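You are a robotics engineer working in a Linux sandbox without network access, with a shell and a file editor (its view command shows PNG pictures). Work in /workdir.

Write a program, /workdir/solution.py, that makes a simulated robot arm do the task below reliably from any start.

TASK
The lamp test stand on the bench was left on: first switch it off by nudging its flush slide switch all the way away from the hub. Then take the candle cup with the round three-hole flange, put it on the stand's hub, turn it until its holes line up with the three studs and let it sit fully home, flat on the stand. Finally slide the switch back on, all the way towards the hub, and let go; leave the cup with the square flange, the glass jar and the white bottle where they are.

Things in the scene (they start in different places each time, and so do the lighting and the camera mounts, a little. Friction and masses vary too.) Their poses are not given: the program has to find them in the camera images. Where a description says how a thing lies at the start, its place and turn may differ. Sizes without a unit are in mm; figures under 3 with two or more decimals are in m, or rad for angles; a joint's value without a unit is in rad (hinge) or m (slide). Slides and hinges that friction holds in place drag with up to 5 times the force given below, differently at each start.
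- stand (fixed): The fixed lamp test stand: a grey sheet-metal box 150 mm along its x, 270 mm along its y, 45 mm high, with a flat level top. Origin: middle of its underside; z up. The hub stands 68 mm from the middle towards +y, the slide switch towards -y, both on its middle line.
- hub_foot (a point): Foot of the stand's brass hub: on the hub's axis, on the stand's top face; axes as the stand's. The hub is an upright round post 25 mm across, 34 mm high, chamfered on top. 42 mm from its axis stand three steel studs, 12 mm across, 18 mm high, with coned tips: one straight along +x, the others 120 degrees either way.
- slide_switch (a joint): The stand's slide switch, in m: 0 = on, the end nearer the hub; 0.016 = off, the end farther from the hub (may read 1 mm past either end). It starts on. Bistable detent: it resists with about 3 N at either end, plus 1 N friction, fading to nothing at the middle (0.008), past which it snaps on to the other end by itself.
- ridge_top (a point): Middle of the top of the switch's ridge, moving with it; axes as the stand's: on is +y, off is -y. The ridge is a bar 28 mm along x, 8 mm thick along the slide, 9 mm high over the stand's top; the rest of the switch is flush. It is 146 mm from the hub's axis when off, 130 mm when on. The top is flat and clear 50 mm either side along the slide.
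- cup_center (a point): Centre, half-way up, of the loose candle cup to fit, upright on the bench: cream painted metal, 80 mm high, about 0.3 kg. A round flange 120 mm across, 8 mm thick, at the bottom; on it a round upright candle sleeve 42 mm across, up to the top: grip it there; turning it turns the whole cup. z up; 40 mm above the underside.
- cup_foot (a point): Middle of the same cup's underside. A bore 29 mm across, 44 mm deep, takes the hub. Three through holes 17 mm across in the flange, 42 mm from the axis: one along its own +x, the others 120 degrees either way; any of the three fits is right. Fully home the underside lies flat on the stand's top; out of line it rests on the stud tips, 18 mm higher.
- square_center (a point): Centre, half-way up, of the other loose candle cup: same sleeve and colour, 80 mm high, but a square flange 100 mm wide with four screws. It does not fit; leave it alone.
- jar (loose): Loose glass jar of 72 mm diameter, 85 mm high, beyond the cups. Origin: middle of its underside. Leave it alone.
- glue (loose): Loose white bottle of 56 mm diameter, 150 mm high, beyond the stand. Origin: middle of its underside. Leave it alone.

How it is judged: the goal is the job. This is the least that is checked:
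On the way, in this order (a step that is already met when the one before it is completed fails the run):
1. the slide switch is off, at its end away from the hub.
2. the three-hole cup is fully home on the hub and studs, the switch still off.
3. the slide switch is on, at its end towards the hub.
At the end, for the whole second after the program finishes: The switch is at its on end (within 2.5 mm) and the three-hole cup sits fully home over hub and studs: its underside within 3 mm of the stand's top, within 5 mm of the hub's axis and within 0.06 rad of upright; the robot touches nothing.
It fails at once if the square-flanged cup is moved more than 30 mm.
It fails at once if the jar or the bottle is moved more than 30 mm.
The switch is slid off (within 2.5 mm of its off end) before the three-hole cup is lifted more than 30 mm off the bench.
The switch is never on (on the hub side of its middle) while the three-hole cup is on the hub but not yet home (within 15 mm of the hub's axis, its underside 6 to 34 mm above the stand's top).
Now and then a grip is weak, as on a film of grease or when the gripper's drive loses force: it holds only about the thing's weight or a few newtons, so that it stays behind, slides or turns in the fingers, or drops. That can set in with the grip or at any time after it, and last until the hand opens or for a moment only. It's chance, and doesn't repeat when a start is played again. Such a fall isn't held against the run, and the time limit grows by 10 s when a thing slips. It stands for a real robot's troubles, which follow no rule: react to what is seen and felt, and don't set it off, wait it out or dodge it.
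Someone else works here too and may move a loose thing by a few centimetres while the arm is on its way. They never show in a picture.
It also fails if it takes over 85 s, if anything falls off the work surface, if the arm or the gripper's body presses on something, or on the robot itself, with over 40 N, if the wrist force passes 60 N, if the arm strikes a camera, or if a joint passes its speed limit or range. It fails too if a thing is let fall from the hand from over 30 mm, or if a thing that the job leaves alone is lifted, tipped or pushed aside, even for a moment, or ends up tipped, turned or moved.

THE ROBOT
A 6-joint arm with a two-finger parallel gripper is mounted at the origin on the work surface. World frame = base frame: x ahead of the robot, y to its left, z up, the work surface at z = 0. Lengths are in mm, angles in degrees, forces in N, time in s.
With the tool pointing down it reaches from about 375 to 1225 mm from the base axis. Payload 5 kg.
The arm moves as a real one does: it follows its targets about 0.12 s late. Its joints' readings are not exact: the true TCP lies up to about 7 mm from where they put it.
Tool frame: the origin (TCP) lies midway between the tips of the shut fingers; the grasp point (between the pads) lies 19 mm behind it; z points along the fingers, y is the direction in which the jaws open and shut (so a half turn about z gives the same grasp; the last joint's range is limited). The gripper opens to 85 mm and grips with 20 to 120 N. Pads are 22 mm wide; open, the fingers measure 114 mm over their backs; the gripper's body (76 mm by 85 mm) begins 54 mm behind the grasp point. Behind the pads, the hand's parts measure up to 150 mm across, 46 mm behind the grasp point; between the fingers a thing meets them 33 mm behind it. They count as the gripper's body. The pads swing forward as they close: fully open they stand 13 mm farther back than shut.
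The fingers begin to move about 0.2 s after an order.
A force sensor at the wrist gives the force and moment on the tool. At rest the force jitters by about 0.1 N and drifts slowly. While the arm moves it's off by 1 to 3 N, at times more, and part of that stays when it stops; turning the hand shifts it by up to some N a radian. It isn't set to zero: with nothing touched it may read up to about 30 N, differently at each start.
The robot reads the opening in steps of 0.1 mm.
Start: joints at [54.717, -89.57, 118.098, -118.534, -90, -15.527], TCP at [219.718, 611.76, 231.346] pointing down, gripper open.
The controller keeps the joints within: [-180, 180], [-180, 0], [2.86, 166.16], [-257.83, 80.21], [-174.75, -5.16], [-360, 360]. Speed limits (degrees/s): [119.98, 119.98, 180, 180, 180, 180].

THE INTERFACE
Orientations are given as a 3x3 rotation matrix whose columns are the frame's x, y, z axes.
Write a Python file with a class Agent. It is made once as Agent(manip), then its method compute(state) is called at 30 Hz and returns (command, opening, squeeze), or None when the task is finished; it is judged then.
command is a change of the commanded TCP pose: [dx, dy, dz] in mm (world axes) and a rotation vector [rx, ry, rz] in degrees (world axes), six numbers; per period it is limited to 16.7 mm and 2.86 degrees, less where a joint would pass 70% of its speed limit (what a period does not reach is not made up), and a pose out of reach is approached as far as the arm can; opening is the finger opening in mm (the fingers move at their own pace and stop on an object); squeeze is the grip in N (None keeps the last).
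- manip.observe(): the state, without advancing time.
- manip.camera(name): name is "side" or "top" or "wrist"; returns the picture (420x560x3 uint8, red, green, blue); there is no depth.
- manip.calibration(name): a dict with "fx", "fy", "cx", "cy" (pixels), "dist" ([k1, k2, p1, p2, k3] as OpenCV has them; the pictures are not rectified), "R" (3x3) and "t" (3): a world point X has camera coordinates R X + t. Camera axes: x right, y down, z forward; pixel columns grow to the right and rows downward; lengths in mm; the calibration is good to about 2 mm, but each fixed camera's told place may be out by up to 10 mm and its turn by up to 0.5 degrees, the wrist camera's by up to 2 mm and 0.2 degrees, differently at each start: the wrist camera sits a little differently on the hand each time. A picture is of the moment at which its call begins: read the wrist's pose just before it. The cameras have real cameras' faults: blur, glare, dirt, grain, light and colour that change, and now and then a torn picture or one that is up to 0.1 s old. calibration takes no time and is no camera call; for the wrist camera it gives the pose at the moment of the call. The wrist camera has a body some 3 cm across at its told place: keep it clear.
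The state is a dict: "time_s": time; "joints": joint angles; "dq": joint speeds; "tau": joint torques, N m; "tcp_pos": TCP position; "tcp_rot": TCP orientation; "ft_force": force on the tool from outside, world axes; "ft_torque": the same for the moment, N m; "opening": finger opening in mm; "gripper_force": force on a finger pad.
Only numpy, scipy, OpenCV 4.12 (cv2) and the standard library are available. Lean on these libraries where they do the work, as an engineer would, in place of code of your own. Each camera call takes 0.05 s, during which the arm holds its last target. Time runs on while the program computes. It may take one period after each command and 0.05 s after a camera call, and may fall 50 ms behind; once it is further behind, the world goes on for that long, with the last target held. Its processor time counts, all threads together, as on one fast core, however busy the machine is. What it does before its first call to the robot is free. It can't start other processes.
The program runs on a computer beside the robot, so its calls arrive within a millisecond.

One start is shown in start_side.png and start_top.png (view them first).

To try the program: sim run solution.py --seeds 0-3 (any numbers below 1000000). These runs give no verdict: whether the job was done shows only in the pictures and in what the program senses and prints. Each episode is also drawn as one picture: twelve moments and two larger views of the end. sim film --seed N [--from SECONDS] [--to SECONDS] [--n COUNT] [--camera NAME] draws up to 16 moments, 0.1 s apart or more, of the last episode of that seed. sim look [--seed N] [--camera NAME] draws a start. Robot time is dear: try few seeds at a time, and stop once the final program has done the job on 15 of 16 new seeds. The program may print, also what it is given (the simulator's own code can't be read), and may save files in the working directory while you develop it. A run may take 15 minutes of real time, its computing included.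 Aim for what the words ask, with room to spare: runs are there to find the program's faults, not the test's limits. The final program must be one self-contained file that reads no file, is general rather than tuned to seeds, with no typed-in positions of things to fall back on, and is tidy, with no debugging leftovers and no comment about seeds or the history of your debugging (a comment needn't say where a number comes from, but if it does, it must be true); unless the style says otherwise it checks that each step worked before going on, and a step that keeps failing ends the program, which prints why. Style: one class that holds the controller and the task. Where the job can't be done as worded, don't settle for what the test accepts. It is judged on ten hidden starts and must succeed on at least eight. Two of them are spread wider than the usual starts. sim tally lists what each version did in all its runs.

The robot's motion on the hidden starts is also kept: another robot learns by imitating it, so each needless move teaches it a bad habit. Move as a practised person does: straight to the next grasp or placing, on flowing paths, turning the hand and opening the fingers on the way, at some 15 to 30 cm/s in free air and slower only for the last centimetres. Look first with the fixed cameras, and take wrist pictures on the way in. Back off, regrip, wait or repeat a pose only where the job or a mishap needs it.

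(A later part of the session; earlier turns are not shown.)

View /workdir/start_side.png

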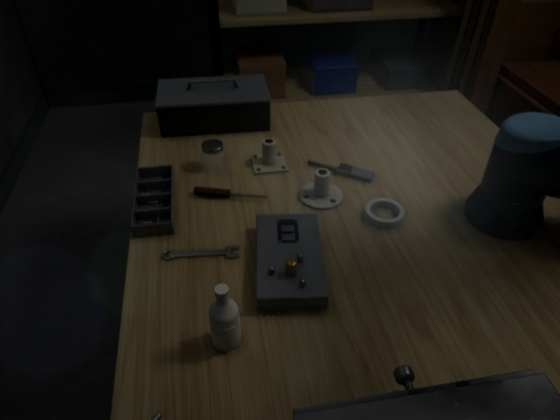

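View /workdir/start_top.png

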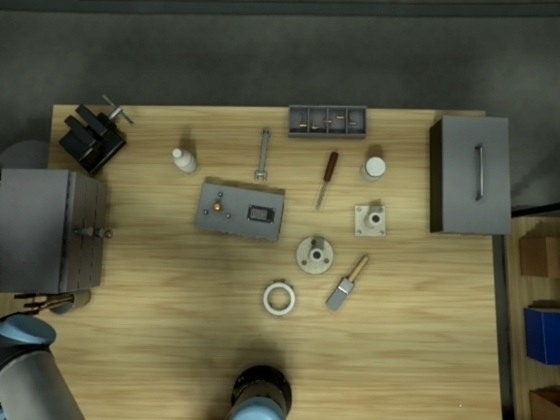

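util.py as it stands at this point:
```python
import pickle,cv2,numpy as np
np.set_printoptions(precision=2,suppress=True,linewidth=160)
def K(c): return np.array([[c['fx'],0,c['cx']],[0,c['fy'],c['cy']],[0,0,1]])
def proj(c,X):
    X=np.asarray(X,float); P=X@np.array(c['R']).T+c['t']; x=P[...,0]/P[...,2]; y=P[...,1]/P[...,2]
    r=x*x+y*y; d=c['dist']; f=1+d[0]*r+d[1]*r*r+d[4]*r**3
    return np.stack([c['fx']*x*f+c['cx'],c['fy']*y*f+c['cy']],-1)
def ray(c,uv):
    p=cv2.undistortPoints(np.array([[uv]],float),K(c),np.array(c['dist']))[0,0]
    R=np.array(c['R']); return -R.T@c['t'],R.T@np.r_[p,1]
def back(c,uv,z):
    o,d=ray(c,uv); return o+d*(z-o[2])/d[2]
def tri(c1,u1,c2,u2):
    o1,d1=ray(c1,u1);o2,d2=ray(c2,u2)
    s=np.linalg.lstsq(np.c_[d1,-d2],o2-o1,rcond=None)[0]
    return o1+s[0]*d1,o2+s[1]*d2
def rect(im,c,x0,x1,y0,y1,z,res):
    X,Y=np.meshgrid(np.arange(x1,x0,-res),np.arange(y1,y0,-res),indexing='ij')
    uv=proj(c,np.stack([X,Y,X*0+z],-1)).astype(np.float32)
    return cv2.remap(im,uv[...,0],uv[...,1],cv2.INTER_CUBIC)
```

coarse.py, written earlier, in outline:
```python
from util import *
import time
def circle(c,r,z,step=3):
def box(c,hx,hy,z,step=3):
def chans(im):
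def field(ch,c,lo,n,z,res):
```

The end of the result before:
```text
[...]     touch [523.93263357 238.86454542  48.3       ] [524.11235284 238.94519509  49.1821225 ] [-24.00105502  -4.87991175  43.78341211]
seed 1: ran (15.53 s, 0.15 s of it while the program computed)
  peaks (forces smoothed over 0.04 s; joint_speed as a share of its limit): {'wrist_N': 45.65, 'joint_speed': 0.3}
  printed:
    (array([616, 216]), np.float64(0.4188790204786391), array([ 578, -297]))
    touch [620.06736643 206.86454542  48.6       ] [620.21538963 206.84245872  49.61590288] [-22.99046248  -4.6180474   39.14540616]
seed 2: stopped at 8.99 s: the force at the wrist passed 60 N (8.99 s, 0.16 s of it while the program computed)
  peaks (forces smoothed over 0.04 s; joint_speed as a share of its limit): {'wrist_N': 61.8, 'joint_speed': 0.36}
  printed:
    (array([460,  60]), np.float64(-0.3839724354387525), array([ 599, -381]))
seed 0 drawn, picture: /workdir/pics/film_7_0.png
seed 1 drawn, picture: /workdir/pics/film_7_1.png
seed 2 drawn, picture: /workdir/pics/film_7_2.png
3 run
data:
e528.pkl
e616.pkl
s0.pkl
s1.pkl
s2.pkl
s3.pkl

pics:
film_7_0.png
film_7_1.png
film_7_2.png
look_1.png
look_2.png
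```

```bash
cd /workdir; python3 -c "
from util import *
log,fr,est=pickle.load(open('data/e528.pkl','rb'))
for i,(st,p,y,op) in enumerate(log):
    if i<14 or 48<i<70 or (0<st['tcp_pos'][2]<50.6): print(i,'%.3f'%st['time_s'],p,st['tcp_pos'],st['ft_force'],st['ft_torque'],st['opening'],st['gripper_force'])
ims=[f[3] for f in fr[2:]]
print(len(ims))
for f in fr[2:]: print(f[1]['time_s'],f[1]['tcp_pos'])
st,c=fr[5][1:3]; R=st['tcp_rot']; print(R.T@(-c['R'].T@c['t']-st['tcp_pos']), (c['R']@R).round(4).tolist())
l2=pickle.load(open('data/e616.pkl','rb'))[1][2:]
sel=[2,5,8,13,18,21,24,28]
ims=[ims[i] for i in sel]+[l2[i][3] for i in sel]
cv2.imwrite('v.png',np.vstack([np.hstack(ims[i:i+4]) for i in range(0,16,4)])[:,:,::-1])
"; python3 -c "import matplotlib"
```

View /workdir/v.png

View /workdir/pics/film_7_0.png

```text
0 0.000 [219.79 611.32 231.41] [219.72 611.76 231.34] [ 2.18  4.06 -6.79] [ 0.1  -0.13 -0.04] 85.44 0.0
1 0.292 [219.99 610.05 231.6 ] [219.72 611.75 231.35] [ 2.36  3.87 -6.96] [ 0.12 -0.12 -0.05] 85.44 0.0
2 0.325 [220.31 607.98 231.91] [219.77 611.67 231.36] [ 2.1   4.54 -6.67] [ 0.14 -0.13 -0.04] 85.44 0.0
3 0.358 [220.76 605.18 232.33] [219.81 611.39 231.4 ] [ 1.92  4.67 -6.66] [ 0.18 -0.12 -0.04] 85.44 0.0
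4 0.392 [221.31 601.69 232.85] [219.92 610.69 231.49] [ 1.55  4.84 -6.54] [ 0.2  -0.12 -0.05] 85.44 0.0
5 0.425 [221.96 597.55 233.47] [220.11 609.45 231.67] [ 1.54  4.89 -6.4 ] [ 0.23 -0.11 -0.04] 85.44 0.0
6 0.458 [222.71 592.83 234.17] [220.39 607.57 231.92] [ 2.07  4.94 -6.79] [ 0.22 -0.11 -0.05] 85.44 0.0
7 0.492 [223.54 587.56 234.96] [220.8  605.09 232.31] [ 2.28  5.54 -6.92] [ 0.24 -0.12 -0.04] 81.96000000000001 0.0
8 0.525 [224.45 581.8  235.82] [221.29 601.91 232.72] [ 2.02  5.16 -8.25] [ 0.22 -0.11 -0.04] 77.64 0.0
9 0.558 [225.43 575.59 236.75] [221.89 598.14 233.29] [ 1.53  5.82 -7.68] [ 0.22 -0.12 -0.04] 73.2 0.0
10 0.592 [226.47 568.99 237.74] [222.61 593.81 233.98] [ 0.96  5.39 -7.76] [ 0.22 -0.12 -0.06] 68.64 0.0
11 0.625 [227.57 562.04 238.77] [223.42 588.91 234.75] [ 1.43  5.31 -7.51] [ 0.19 -0.12 -0.05] 63.84000000000001 0.0
12 0.658 [228.71 554.8  239.86] [224.3  583.49 235.59] [ 1.92  5.26 -6.81] [ 0.2  -0.12 -0.04] 59.04 0.0
13 0.692 [229.89 547.31 240.98] [225.26 577.6  236.49] [ 1.43  5.22 -6.98] [ 0.19 -0.13 -0.04] 54.120000000000005 0.0
49 1.942 [287.78 395.02 247.59] [270.2  406.74 253.43] [ 5.48  3.22 -6.91] [ 0.09 -0.11 -0.06] 0.0 0.0
50 1.975 [292.8  391.7  245.94] [273.6  404.52 252.33] [ 4.55  2.33 -6.59] [ 0.08 -0.13 -0.06] 0.0 0.0
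51 2.008 [298.05 388.23 244.21] [277.44 402.   251.07] [ 5.25  2.51 -6.53] [ 0.07 -0.13 -0.06] 0.0 0.0
52 2.042 [303.51 384.62 242.42] [281.66 399.25 249.64] [ 5.84  3.07 -7.02] [ 0.06 -0.16 -0.06] 0.0 0.0
53 2.075 [309.17 380.87 240.56] [286.19 396.27 248.15] [ 5.07  2.62 -7.04] [ 0.04 -0.15 -0.06] 0.0 0.0
54 2.108 [315.01 377.01 238.64] [291.01 393.1  246.59] [ 5.09  2.86 -6.45] [ 0.04 -0.16 -0.06] 0.0 0.0
55 2.142 [321.02 373.04 236.67] [296.09 389.77 244.93] [ 4.51  3.45 -6.44] [ 0.04 -0.18 -0.06] 0.0 0.0
56 2.225 [327.18 368.97 234.64] [307.86 381.92 240.97] [ 5.82  1.35 -6.88] [-0.06 -0.31 -0.06] 0.0 0.0
57 2.258 [333.48 364.8  232.57] [311.49 379.48 239.77] [ 5.72  2.79 -5.93] [ 0.05 -0.12 -0.05] 0.0 0.0
58 2.292 [339.9  360.56 230.46] [315.61 376.78 238.47] [ 5.69  3.09 -6.21] [ 0.07 -0.1  -0.07] 0.0 0.0
59 2.325 [346.42 356.24 228.32] [320.38 373.67 236.95] [ 5.5   3.17 -6.05] [ 0.05 -0.11 -0.07] 0.0 0.0
60 2.358 [353.04 351.86 226.15] [325.71 370.2  235.23] [ 5.01  2.44 -7.04] [ 0.03 -0.14 -0.06] 0.0 0.0
61 2.392 [359.74 347.44 223.95] [331.45 366.45 233.36] [ 5.43  0.98 -7.42] [ 0.01 -0.16 -0.06] 0.0 0.0
62 2.425 [366.49 342.97 221.73] [337.5  362.48 231.37] [ 6.09  1.75 -7.69] [ 0.   -0.19 -0.06] 0.0 0.0
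63 2.458 [373.29 338.48 219.49] [343.78 358.35 229.3 ] [ 6.03  1.45 -7.41] [-0.02 -0.2  -0.06] 0.0 0.0
64 2.492 [380.12 333.96 217.25] [350.23 354.11 227.19] [ 5.2   1.13 -7.46] [-0.03 -0.22 -0.06] 0.0 0.0
65 2.525 [386.97 329.43 215.  ] [356.8  349.78 225.03] [ 5.1   0.45 -6.86] [-0.04 -0.22 -0.07] 0.0 0.0
66 2.608 [393.81 324.91 212.75] [371.44 340.   220.11] [ 7.79 -0.6  -7.81] [-0.15 -0.39 -0.06] 0.0 0.0
67 2.642 [400.64 320.39 210.51] [375.78 337.05 218.66] [ 6.25  0.62 -7.04] [-0.02 -0.16 -0.07] 0.0 0.0
68 2.675 [407.44 315.89 208.27] [380.57 333.88 217.13] [ 6.44  1.09 -7.07] [ 0.01 -0.12 -0.07] 0.0 0.0
69 2.708 [414.2  311.43 206.05] [385.98 330.34 215.39] [ 6.07  1.32 -7.54] [-0.02 -0.15 -0.06] 0.0 0.0
232 8.692 [523.93 238.86  49.2 ] [523.93 238.87  50.55] [ 7.14 -4.05 -6.68] [-0.2  -0.21 -0.08] 0.0 0.0
233 8.725 [523.93 238.86  48.9 ] [523.93 238.87  50.25] [ 7.63 -3.98 -6.6 ] [-0.2  -0.23 -0.08] 0.0 0.0
234 8.758 [523.93 238.86  48.6 ] [523.93 238.87  49.95] [ 7.7  -3.75 -6.64] [-0.21 -0.22 -0.07] 0.0 0.0
235 8.792 [523.93 238.86  48.3 ] [523.93 238.87  49.65] [ 7.63 -4.01 -6.79] [-0.21 -0.22 -0.08] 0.0 0.0
236 8.825 [523.93 238.86  48.3 ] [523.96 238.87  49.37] [ 2.78 -4.14  4.49] [-0.25  1.08 -0.08] 0.0 5.89966831728816
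237 8.858 [523.93 238.86  48.3 ] [524.04 238.9   49.26] [-8.03 -6.26 21.97] [-0.88  4.27 -0.07] 0.0 14.465889260172844
238 8.892 [523.93 238.86  48.3 ] [524.07 238.92  49.21] [-13.06  -7.42  31.37] [-1.23  5.69 -0.07] 0.0 19.021026324480772
239 8.925 [523.93 238.86  48.3 ] [524.09 238.93  49.19] [-15.25  -8.08  35.02] [-1.41  6.37 -0.07] 0.0 20.757534485310316
240 8.958 [523.93 238.86  48.3 ] [524.11 238.94  49.18] [-15.85  -8.38  36.24] [-1.5   6.63 -0.07] 0.0 21.47118271328509
241 8.992 [523.93 238.86  48.3 ] [524.11 238.94  49.18] [-16.53  -8.49  36.92] [-1.56  6.75 -0.07] 0.0 21.761420220136642
242 9.025 [523.93 238.86  48.3 ] [524.11 238.94  49.18] [-16.66  -8.69  37.1 ] [-1.6   6.8  -0.06] 0.0 21.850524405017495
243 9.058 [523.93 238.86  48.3 ] [524.11 238.94  49.18] [-16.82  -8.58  37.02] [-1.61  6.83 -0.07] 0.0 21.87642420642078
244 9.092 [523.93 238.86  48.3 ] [524.11 238.95  49.18] [-16.91  -8.58  37.12] [-1.61  6.81 -0.07] 0.0 21.876107901334763
245 9.125 [523.93 238.86  48.3 ] [524.11 238.94  49.18] [-16.81  -8.55  37.27] [-1.62  6.84 -0.06] 0.0 21.874515814706683
246 9.158 [523.93 238.86  48.3 ] [524.11 238.94  49.18] [-16.65  -8.66  37.01] [-1.62  6.84 -0.06] 0.0 21.860109586268663
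247 9.192 [523.93 238.86  48.3 ] [524.11 238.94  49.18] [-16.97  -8.92  37.1 ] [-1.62  6.84 -0.06] 0.0 21.85930285602808
248 9.275 [523.93 238.86  48.3 ] [524.11 238.94  49.18] [-16.78  -8.56  37.17] [-1.63  6.83 -0.07] 0.0 21.84910772368312
249 9.308 [523.93 238.86  48.3 ] [524.11 238.95  49.18] [-16.75  -8.98  37.05] [-1.63  6.83 -0.07] 0.0 21.854909984394908
250 9.342 [523.93 238.86  48.3 ] [524.11 238.94  49.18] [-16.71  -8.69  36.88] [-1.62  6.83 -0.06] 0.0 21.844704849645495
251 9.375 [523.93 238.86  48.76] [524.11 238.95  49.18] [-16.62  -8.68  37.05] [-1.63  6.84 -0.07] 0.0 21.843205159530044
252 9.408 [523.93 238.86  50.1 ] [524.11 238.94  49.19] [-16.76  -8.6   36.81] [-1.62  6.8  -0.07] 0.0 21.723429802805185
253 9.442 [523.93 238.86  52.24] [524.1  238.94  49.24] [-13.5   -8.14  30.5 ] [-1.48  5.81 -0.07] 0.0 18.46213781274855
254 9.475 [523.93 238.86  55.09] [524.   238.92  49.39] [-1.16 -6.32  6.84] [-0.89  2.27 -0.08] 0.0 6.83965589851141
255 9.508 [523.93 238.86  58.58] [523.9  238.89  49.81] [ 7.26 -3.9  -7.95] [-0.21 -0.23 -0.08] 0.0 0.0
29
1.7583 [257.38 415.25 257.65]
2.1417 [296.09 389.77 244.93]
2.525 [356.8  349.78 225.03]
2.9083 [424.27 305.16 202.88]
3.2917 [483.31 265.94 183.44]
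3.675 [518.75 242.32 171.77]
3.925 [523.86 238.97 168.97]
4.175 [524.1  238.9  158.68]
4.425 [524.12 238.9  139.35]
4.675 [524.09 238.9  116.2 ]
4.925 [524.02 238.88  94.45]
5.175 [523.91 238.86  79.4 ]
5.425 [523.89 238.85  75.1 ]
5.675 [523.93 238.87  75.  ]
9.1917 [524.11 238.94  49.18]
10.4083 [523.47 234.25 140.27]
10.725 [519.86 203.58 142.98]
11.0417 [513.63 149.63 147.55]
11.3583 [505.82  82.5  153.22]
11.675 [497.56  12.32 159.12]
11.9917 [490.04 -50.85 164.44]
12.3083 [484.49 -96.93 168.32]
12.6917 [ 482.13 -116.71  168.94]
12.9417 [ 482.13 -117.08  159.22]
13.1917 [ 482.13 -117.08  141.93]
13.4417 [ 482.08 -117.05  123.18]
13.6917 [ 481.98 -116.99  109.23]
13.9417 [ 481.96 -116.98  105.1 ]
14.1917 [ 482. -117.  105.]
[  79.04   -0.1  -142.67] [[0.0009, 1.0, 0.0008], [-0.9513, 0.0011, -0.3083], [-0.3083, -0.0005, 0.9513]]
Traceback (most recent call last):
  File "<string>", line 1, in <module>
    import matplotlib
ModuleNotFoundError: No module named 'matplotlib'
```

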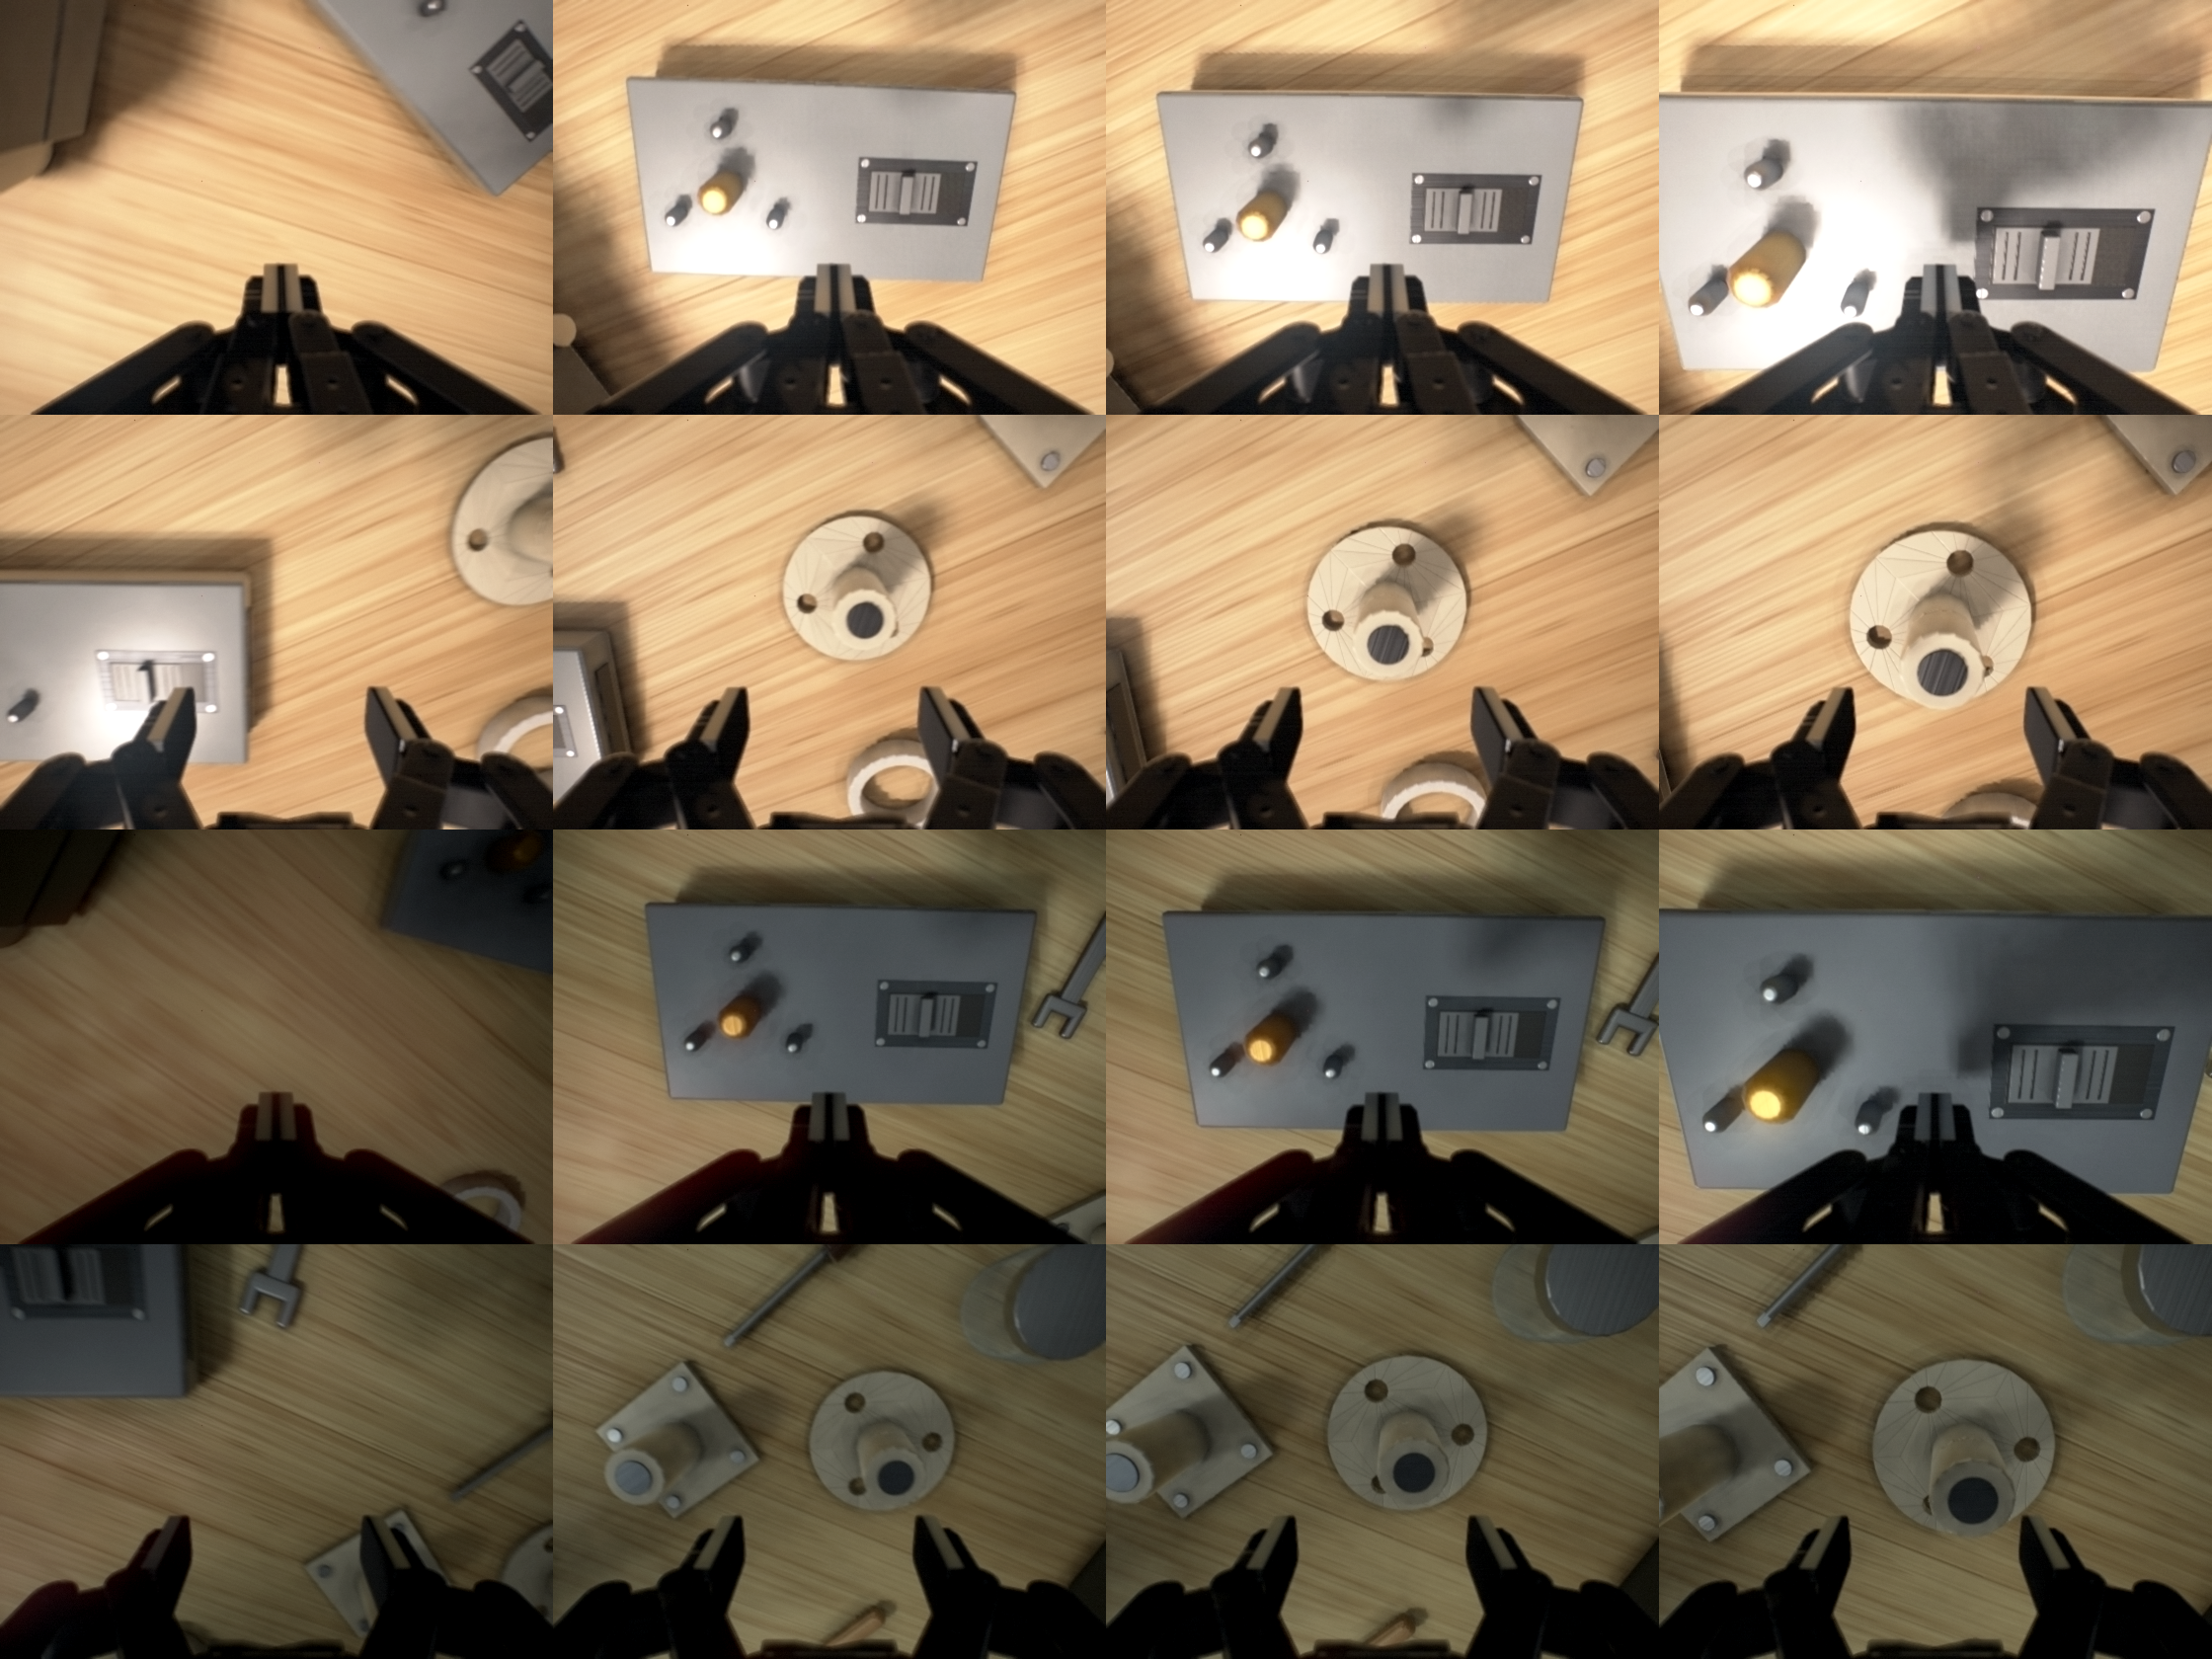

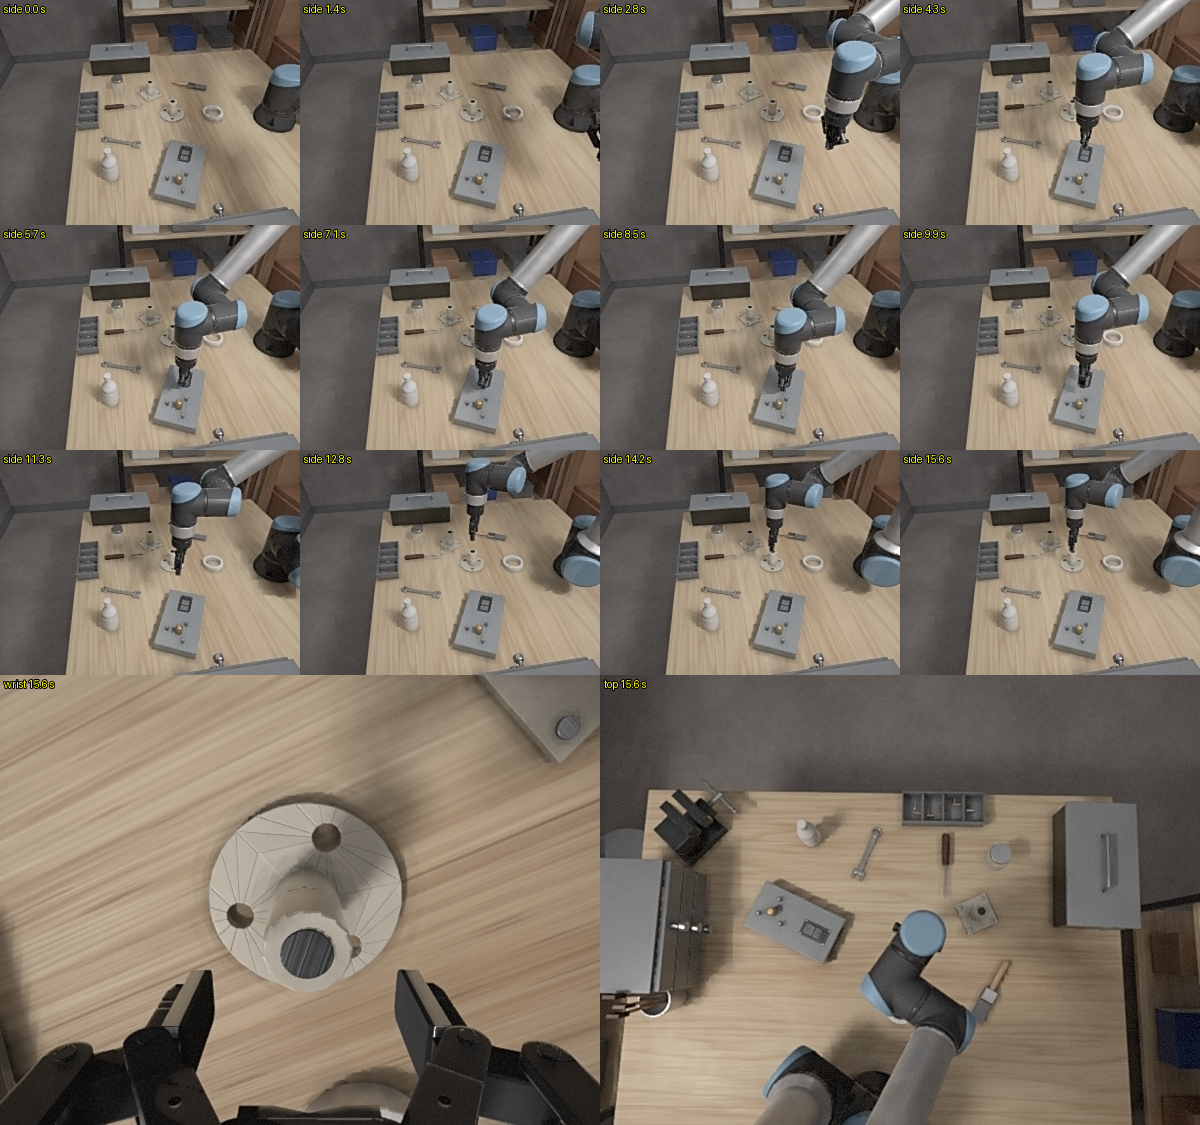

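```bash
cd /workdir; cat > fine.py <<'E'
from coarse import *
from scipy.spatial.transform import Rotation as Rot
def Rz(a): return Rot.from_rotvec([0,0,a]).as_matrix()
def fit(ch,c,pts,R,t,dof=(0,1,2,5),sig=(6,4,2.5,1.5,1.2,1.2),mask=None):
    k=np.arange(-14,15.)
    for s in sig:
        P=pts[:,:3]@R.T; T=np.c_[-pts[:,4],pts[:,3],0*pts[:,0]]@R.T
        uv=proj(c,P+t); tg=proj(c,P+t+T*.1)-uv; tg/=np.linalg.norm(tg,axis=1)[:,None]; n=np.c_[tg[:,1],-tg[:,0]]
        ok=(uv[:,0]>5)&(uv[:,0]<555)&(uv[:,1]>5)&(uv[:,1]<415)
        if mask: ok&=mask(uv)
        g=(uv[:,None]+k[None,:,None]*n[:,None]).astype(np.float32)
        pr=cv2.remap(ch,g,None,cv2.INTER_LINEAR,borderMode=cv2.BORDER_REPLICATE)
        d=np.linalg.norm(pr[:,2:]-pr[:,:-2],axis=2); kk=k[1:-1]
        pk=(d[:,1:-1]>=d[:,2:])&(d[:,1:-1]>=d[:,:-2])
        j=np.argmax(d[:,1:-1]*pk*np.exp(-.5*(kk[1:-1]/s)**2),1)+1; i=np.arange(len(j))
        a,b,e=d[i,j-1],d[i,j],d[i,j+1]; r=kk[j]+np.clip(.5*(a-e)/(a-2*b+e-1e-9),-.5,.5)
        J=np.stack([((proj(c,P+t+(np.eye(3)[q]*.1 if q<3 else np.cross(np.eye(3)[q-3],P)*.001))-uv)*n).sum(1)/(.1 if q<3 else .001) for q in dof],1)
        x=np.zeros(len(dof))
        for _ in range(3):
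            w=ok*b/(b+.1)/(1+((r-J@x)/(s*.5))**2)
            x=np.linalg.solve(J.T@(J*w[:,None])+1e-3*np.eye(len(dof)),J.T@(w*r))
        X=np.zeros(6);X[list(dof)]=x; t=t+X[:3]; R=Rot.from_rotvec(X[3:]).as_matrix()@R
    return R,t,np.mean(np.abs(r[ok])<1)
def flat(im,c,R,t,hx,hy,z,res):
    X,Y=np.meshgrid(np.arange(hx,-hx-res/2,-res),np.arange(hy,-hy-res/2,-res),indexing='ij')
    uv=proj(c,np.stack([X,Y,X*0+z],-1)@R.T+t).astype(np.float32)
    return cv2.remap(im,uv,None,cv2.INTER_CUBIC)
if __name__=='__main__':
  out=[];o2=[]
  for f in ('e528','e616'):
    log,fr,est=pickle.load(open(f'data/{f}.pkl','rb'))
    R=Rz(est[1]);t=np.r_[est[0],0.]
    for i in range(6,17):
        _,st,c,im=fr[i]; ch=cv2.GaussianBlur(chans(im),(0,0),.8)
        for _ in range(2): R,t,q=fit(ch,c,box((0,0),75,135,45),R,t,mask=lambda u:(u[:,1]<260)|((u[:,1]<315)&(abs(u[:,0]-280)>50)),sig=(12,8,4,2,1.2,1.2))
        print(i,st['tcp_pos'],t,np.degrees(Rot.from_matrix(R).as_rotvec()),q)
        if i==11: out.append(flat(im,c,R,t,80,140,45,.2))
    R=np.eye(3);t=np.r_[est[2],0.]
    for i in range(23,31):
        _,st,c,im=fr[i]; ch=cv2.GaussianBlur(chans(im),(0,0),.8)
        for _ in range(2): R,t,q=fit(ch,c,circle((0,0),60,8),R,t,dof=(0,1,2),sig=(12,8,4,2,1.2,1.2))
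        print(i,st['tcp_pos'],t,q)
    o2.append(np.vstack([flat(im,c,R,t,66,66,8,.2)[:400+0*1][:401] if 0 else flat(im,c,R,t,54,66,8,.2),flat(im,c,R,t,26,66,80,.2)])[:801])
  im=np.hstack([np.vstack(out),np.vstack(o2)]); im[801:]=cv2.convertScaleAbs(im[801:],alpha=2)
  cv2.imwrite('v.png',im[:,:,::-1])
E
python3 fine.py
```

View /workdir/v.png

```text
6 [483.31 265.94 183.44] [528.34 246.95  -0.45] [  0.    0.  -24.4] 0.8292682926829268
7 [518.75 242.32 171.77] [526.29 247.61  -1.67] [  0.     0.   -24.89] 0.6706827309236948
8 [523.86 238.97 168.97] [528.11 246.95  -0.8 ] [  0.    0.  -24.8] 0.751004016064257
9 [524.1  238.9  158.68] [528.02 246.98  -3.53] [  0.     0.   -24.83] 0.8
10 [524.12 238.9  139.35] [528.92 245.79  -5.86] [  0.     0.   -24.61] 0.8207171314741036
11 [524.09 238.9  116.2 ] [528.76 245.86   1.18] [  0.     0.   -24.64] 0.7888888888888889
12 [524.02 238.88  94.45] [528.65 245.98   1.54] [  0.     0.   -24.66] 0.8653846153846154
13 [523.91 238.86  79.4 ] [528.56 245.95   1.77] [  0.     0.   -24.67] 0.9047619047619048
14 [523.89 238.85  75.1 ] [528.65 246.2    2.12] [  0.     0.   -24.66] 0.9279279279279279
15 [523.93 238.87  75.  ] [528.61 246.11   2.  ] [  0.     0.   -24.66] 0.9369369369369369
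16 [524.11 238.94  49.18] [528.34 245.79   1.82] [  0.     0.   -24.65] 1.0
23 [484.49 -96.93 168.32] [ 482.75 -120.41    5.39] 1.0
24 [ 482.13 -116.71  168.94] [ 482.51 -121.4     4.13] 1.0
25 [ 482.13 -117.08  159.22] [ 482.46 -120.58    4.87] 1.0
26 [ 482.13 -117.08  141.93] [ 482.42 -120.55    4.89] 1.0
27 [ 482.08 -117.05  123.18] [ 482.37 -120.53    4.8 ] 1.0
28 [ 481.98 -116.99  109.23] [ 482.31 -120.5     4.92] 0.912
29 [ 481.96 -116.98  105.1 ] [ 482.29 -120.52    4.89] 0.904
30 [ 482. -117.  105.] [ 482.3  -120.52    4.89] 0.904
6 [565.19 238.77 183.52] [626.93 209.69   1.59] [ 0.    0.   23.35] 0.8419117647058824
7 [613.08 210.92 171.79] [626.26 210.08   0.93] [ 0.    0.   23.44] 0.927710843373494
8 [619.95 206.97 168.96] [623.95 209.24   0.47] [ 0.    0.   23.26] 0.6947791164658634
9 [620.23 206.88 158.7 ] [626.18 210.1    1.02] [ 0.    0.   23.43] 0.9362549800796812
10 [620.25 206.89 139.4 ] [626.42 209.83   1.62] [ 0.    0.   23.38] 0.841897233201581
11 [620.22 206.88 116.22] [626.26 209.56  -1.34] [ 0.    0.   23.25] 0.8918918918918919
12 [620.15 206.87  94.46] [626.19 209.51   2.31] [ 0.    0.   23.36] 0.8520710059171598
13 [620.04 206.86  79.39] [626.17 209.4    2.19] [ 0.   0.  23.2] 0.712
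14 [620.02 206.86  75.09] [626.2  209.42   2.14] [ 0.    0.   23.41] 0.6964285714285714
15 [620.07 206.86  75.  ] [625.79 209.18   2.12] [ 0.    0.   23.27] 0.6517857142857143
16 [620.21 206.84  49.61] [624.47 213.53   0.17] [ 0.    0.   23.32] 0.782608695652174
23 [ 580.55 -268.58  168.34] [ 583.68 -314.61  -28.7 ] 0.456
24 [ 578.11 -296.61  168.95] [ 587.68 -313.14    6.  ] 1.0
25 [ 578.11 -297.09  159.27] [ 587.67 -313.12    5.93] 1.0
26 [ 578.1  -297.09  141.96] [ 587.68 -313.05    6.01] 1.0
27 [ 578.05 -297.06  123.2 ] [ 587.66 -312.96    5.94] 1.0
28 [ 577.97 -296.99  109.22] [ 587.65 -312.89    5.9 ] 0.928
29 [ 577.96 -296.98  105.09] [ 587.66 -312.91    5.6 ] 0.912
30 [ 577.99 -297.    105.  ] [ 587.63 -312.88    5.83] 0.896
```

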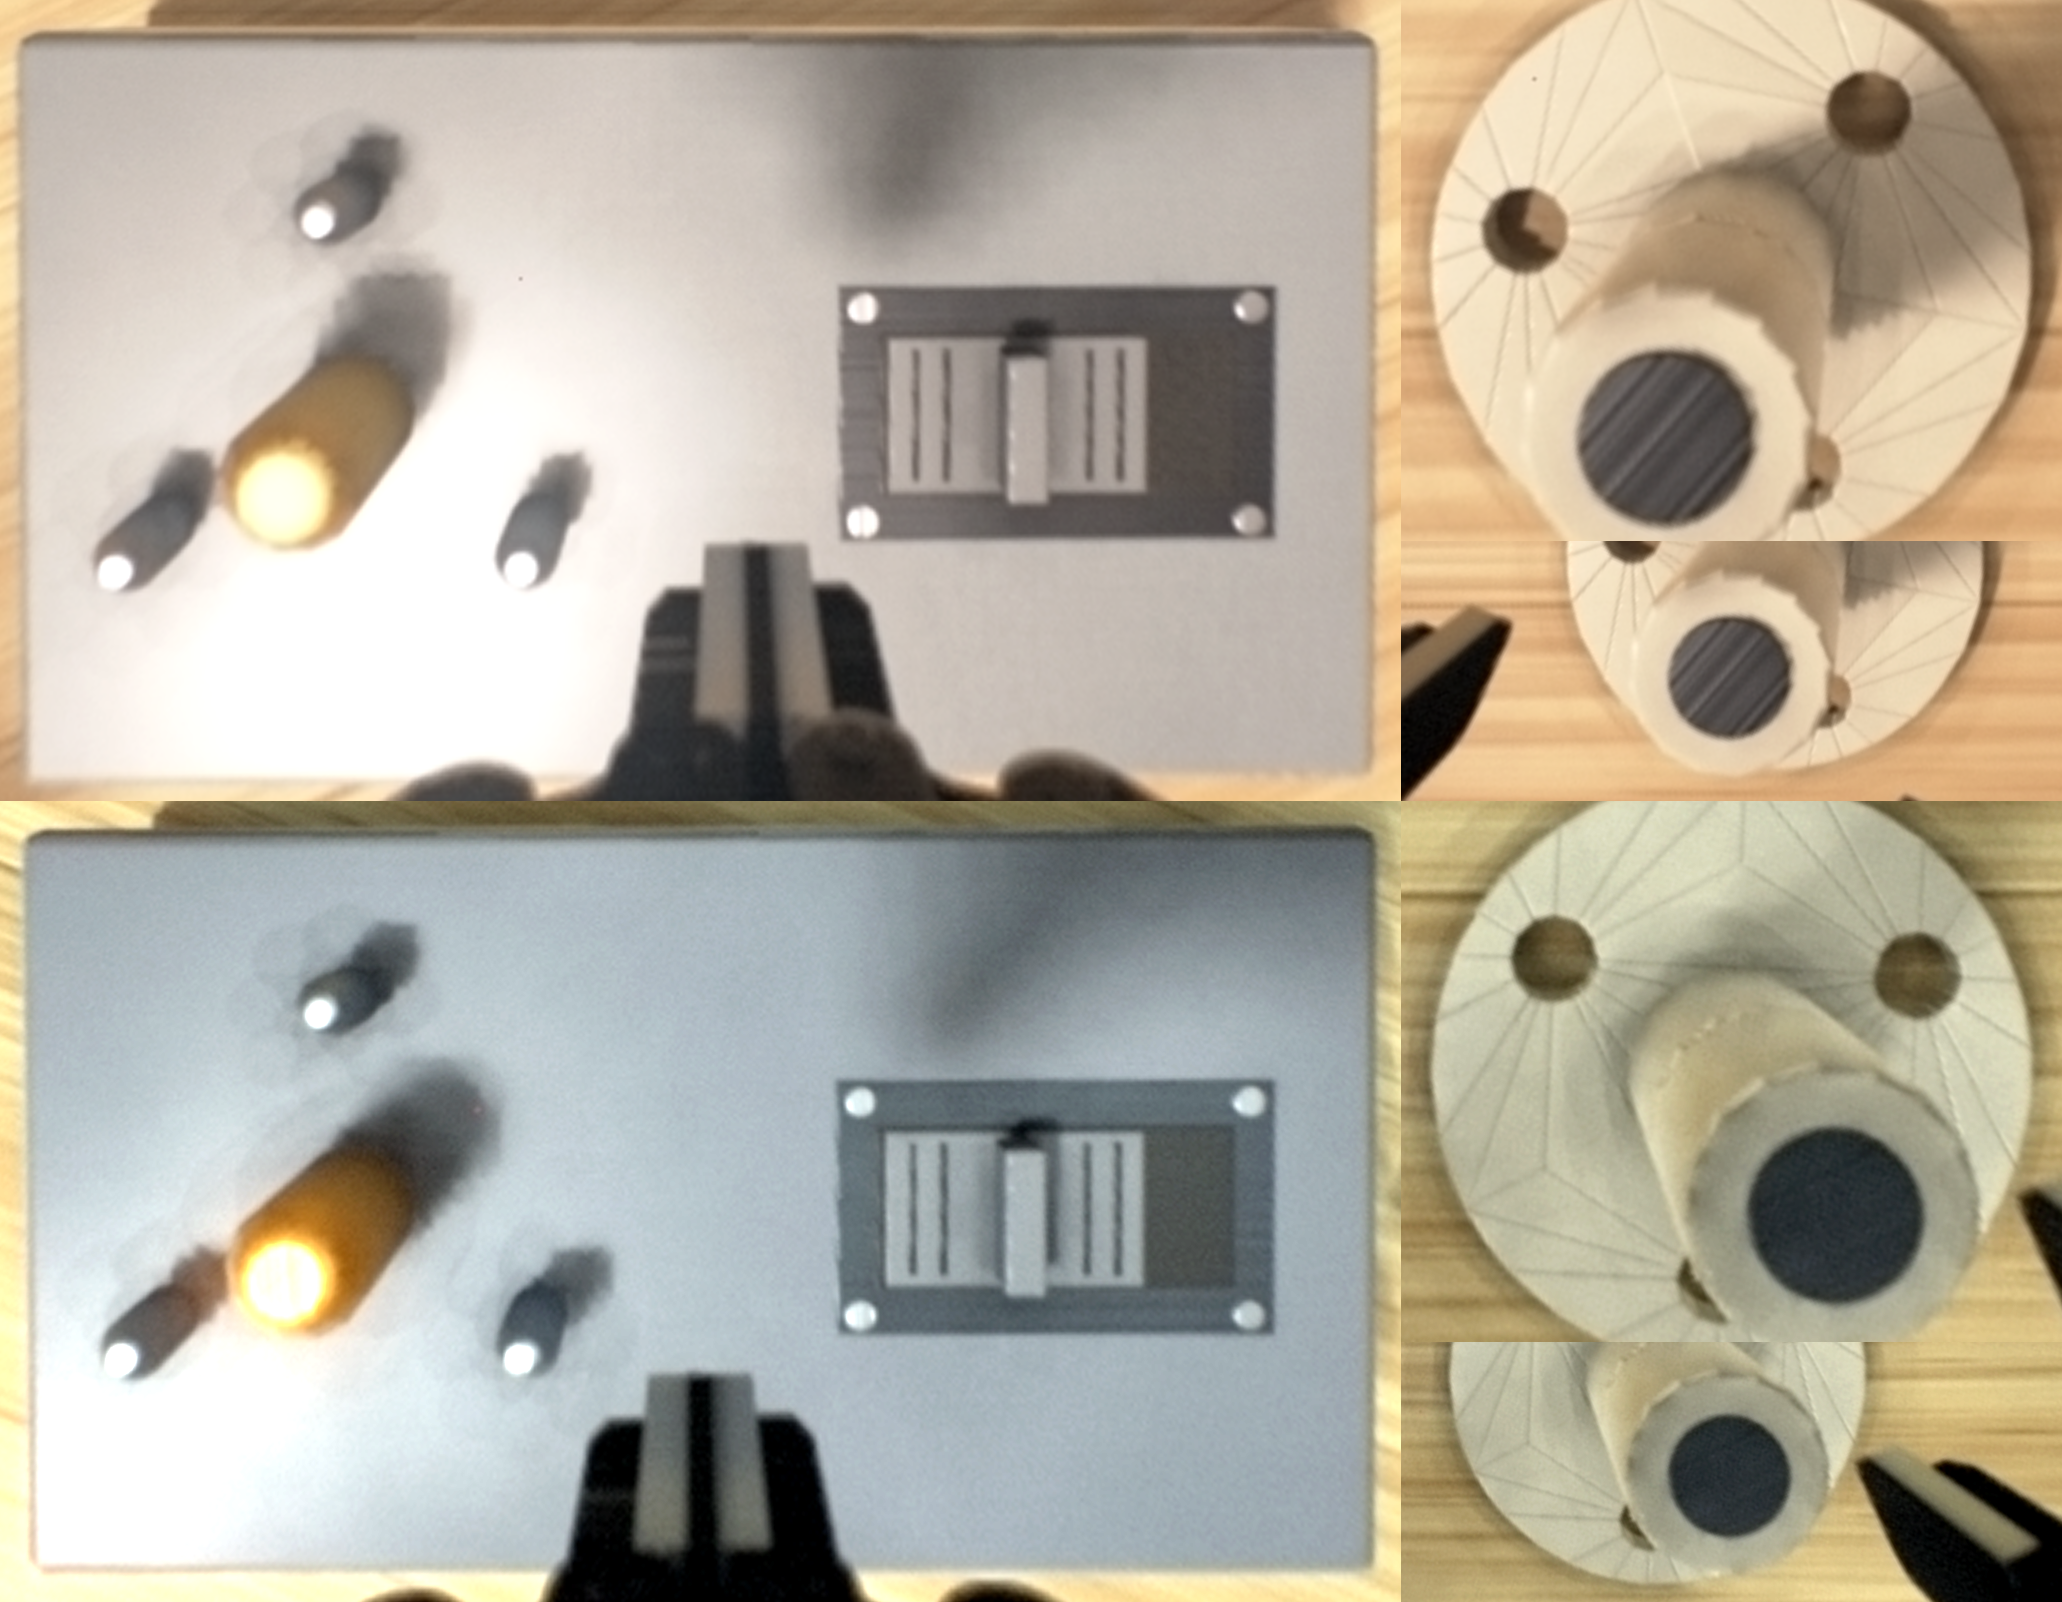

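```bash
cd /workdir; cat > dims.py <<'E'
from fine import *
from scipy.optimize import least_squares
def model(q):
    L=[box((0,-70),25,43,45,2),box((0,-62),15,25.5,45,2),circle((0,68),9,79,2)]+[circle((42*np.cos(a),68+42*np.sin(a)),3,63,1) for a in np.radians([0,120,240])]+[circle((sx*21,-70+sy*38.5),3,45,1) for sx in(-1,1) for sy in (-1,1)]+[box((0,0),75,135,43)]
    g=[0,1,2,3,3,3,4,4,4,4,5]
    o=[];G=[]
    for p,k in zip(L,g):
        p=p.copy()
        if k==4: c=p[:,:2].mean(0); p[:,:2]+=np.sign(c-[0,-70])*q[14:16]
        p[:,0]+=p[:,3]*q[2*k];p[:,1]+=p[:,4]*q[2*k+1]
        if k==0:p[:,1]+=q[12]
        if k==1:p[:,1]+=q[13]
        if k==5:p[:,2]+=q[16]
        o.append(p);G+=[k]*len(p)
    return np.vstack(o),np.array(G)
for f,t0,yaw,use in (('e528',[527.5,245.5,4.5],-24.66,[7,9,11,12,13,14,15,16]),('e616',[625,209,5],23.4,[6,7,8,9,10,12,13,14,15,16])):
    log,fr,est=pickle.load(open(f'data/{f}.pkl','rb'))
    x=np.r_[t0,0,0,np.radians(yaw),np.zeros(17)]
    for s in (4,3,2,1.5,1.2):
        obs=[]
        for i in use[-7:]:
            _,st,c,im=fr[i]; ch=cv2.GaussianBlur(im.astype(np.float32)**1.0,(0,0),.7)
            pts,G=model(x[6:]);R=Rot.from_rotvec(x[3:6]).as_matrix();t=x[:3];k=np.arange(-10,10.1,.5)
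            P=pts[:,:3]@R.T; T=np.c_[-pts[:,4],pts[:,3],0*pts[:,0]]@R.T
            uv=proj(c,P+t); tg=proj(c,P+t+T*.1)-uv; tg/=np.linalg.norm(tg,axis=1)[:,None]; n=np.c_[tg[:,1],-tg[:,0]]
            ok=(uv[:,0]>5)&(uv[:,0]<555)&(uv[:,1]>5)&((uv[:,1]<260)|((uv[:,1]<315)&(abs(uv[:,0]-280)>50)))
            pr=cv2.remap(ch,(uv[:,None]+k[None,:,None]*n[:,None]).astype(np.float32),None,cv2.INTER_CUBIC)
            d=np.linalg.norm(pr[:,2:]-pr[:,:-2],axis=2); kk=k[1:-1]
            pk=(d[:,1:-1]>=d[:,2:])&(d[:,1:-1]>=d[:,:-2])
            j=np.argmax(d[:,1:-1]*pk*np.exp(-.5*(kk[1:-1]/s)**2),1)+1; i=np.arange(len(j))
            a,b,e=d[i,j-1],d[i,j],d[i,j+1]; r=kk[j]+.5*np.clip(.5*(a-e)/(a-2*b+e-1e-9),-.5,.5)
            obs.append((c,uv+r[:,None]*n,n,ok*np.where(G==5,.3,1)))
        def res(x):
            p,_=model(x[6:]);P=p[:,:3]@Rot.from_rotvec(x[3:6]).as_matrix().T+x[:3]
            return np.concatenate([((proj(c,P)-u)*n).sum(1)*ok for c,u,n,ok in obs])
        x=least_squares(res,x,loss='cauchy',f_scale=.5).x
    print(x[:3],np.degrees(x[3:6]));print('plate,slider,hub,stud,screw,outline',x[6:18].reshape(-1,2).tolist().__repr__()[:0],x[6:18],'shift',x[18:], np.median(abs(res(x))))
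    print([ (o['tcp_pos'][2].round(2),o['ft_force'][2].round(1)) for o,_,_,_ in log if o['tcp_pos'][2]<50.4][:8])
E
python3 dims.py
```

```text
[528.11 245.87   5.14] [ -0.07  -1.02 -24.6 ]
plate,slider,hub,stud,screw,outline  [ 0.03 -0.17 -0.09 -0.25 -1.1  -0.69 -0.15 -0.06 -0.13  0.05  0.91  3.52] shift [ 0.08 -0.18 -0.09 -0.44 -6.71] 0.12165181771283465
[(np.float64(50.25), np.float64(-6.6)), (np.float64(49.95), np.float64(-6.6)), (np.float64(49.65), np.float64(-6.8)), (np.float64(49.37), np.float64(4.5)), (np.float64(49.26), np.float64(22.0)), (np.float64(49.21), np.float64(31.4)), (np.float64(49.19), np.float64(35.0)), (np.float64(49.18), np.float64(36.2))]
[626.45 209.92   5.63] [-0.32 -0.82 23.44]
plate,slider,hub,stud,screw,outline  [ 0.11 -0.35 -0.01 -0.26 -2.65 -2.79 -0.63 -0.68 -0.28 -0.02 -2.49 -2.16] shift [-0.26 -0.14  0.01 -0.45  1.61] 0.14507915379235736
[(np.float64(50.25), np.float64(-1.8)), (np.float64(49.95), np.float64(-1.2)), (np.float64(49.75), np.float64(15.9)), (np.float64(49.67), np.float64(28.0)), (np.float64(49.64), np.float64(33.5)), (np.float64(49.62), np.float64(36.1)), (np.float64(49.61), np.float64(37.0)), (np.float64(49.62), np.float64(37.5))]
```

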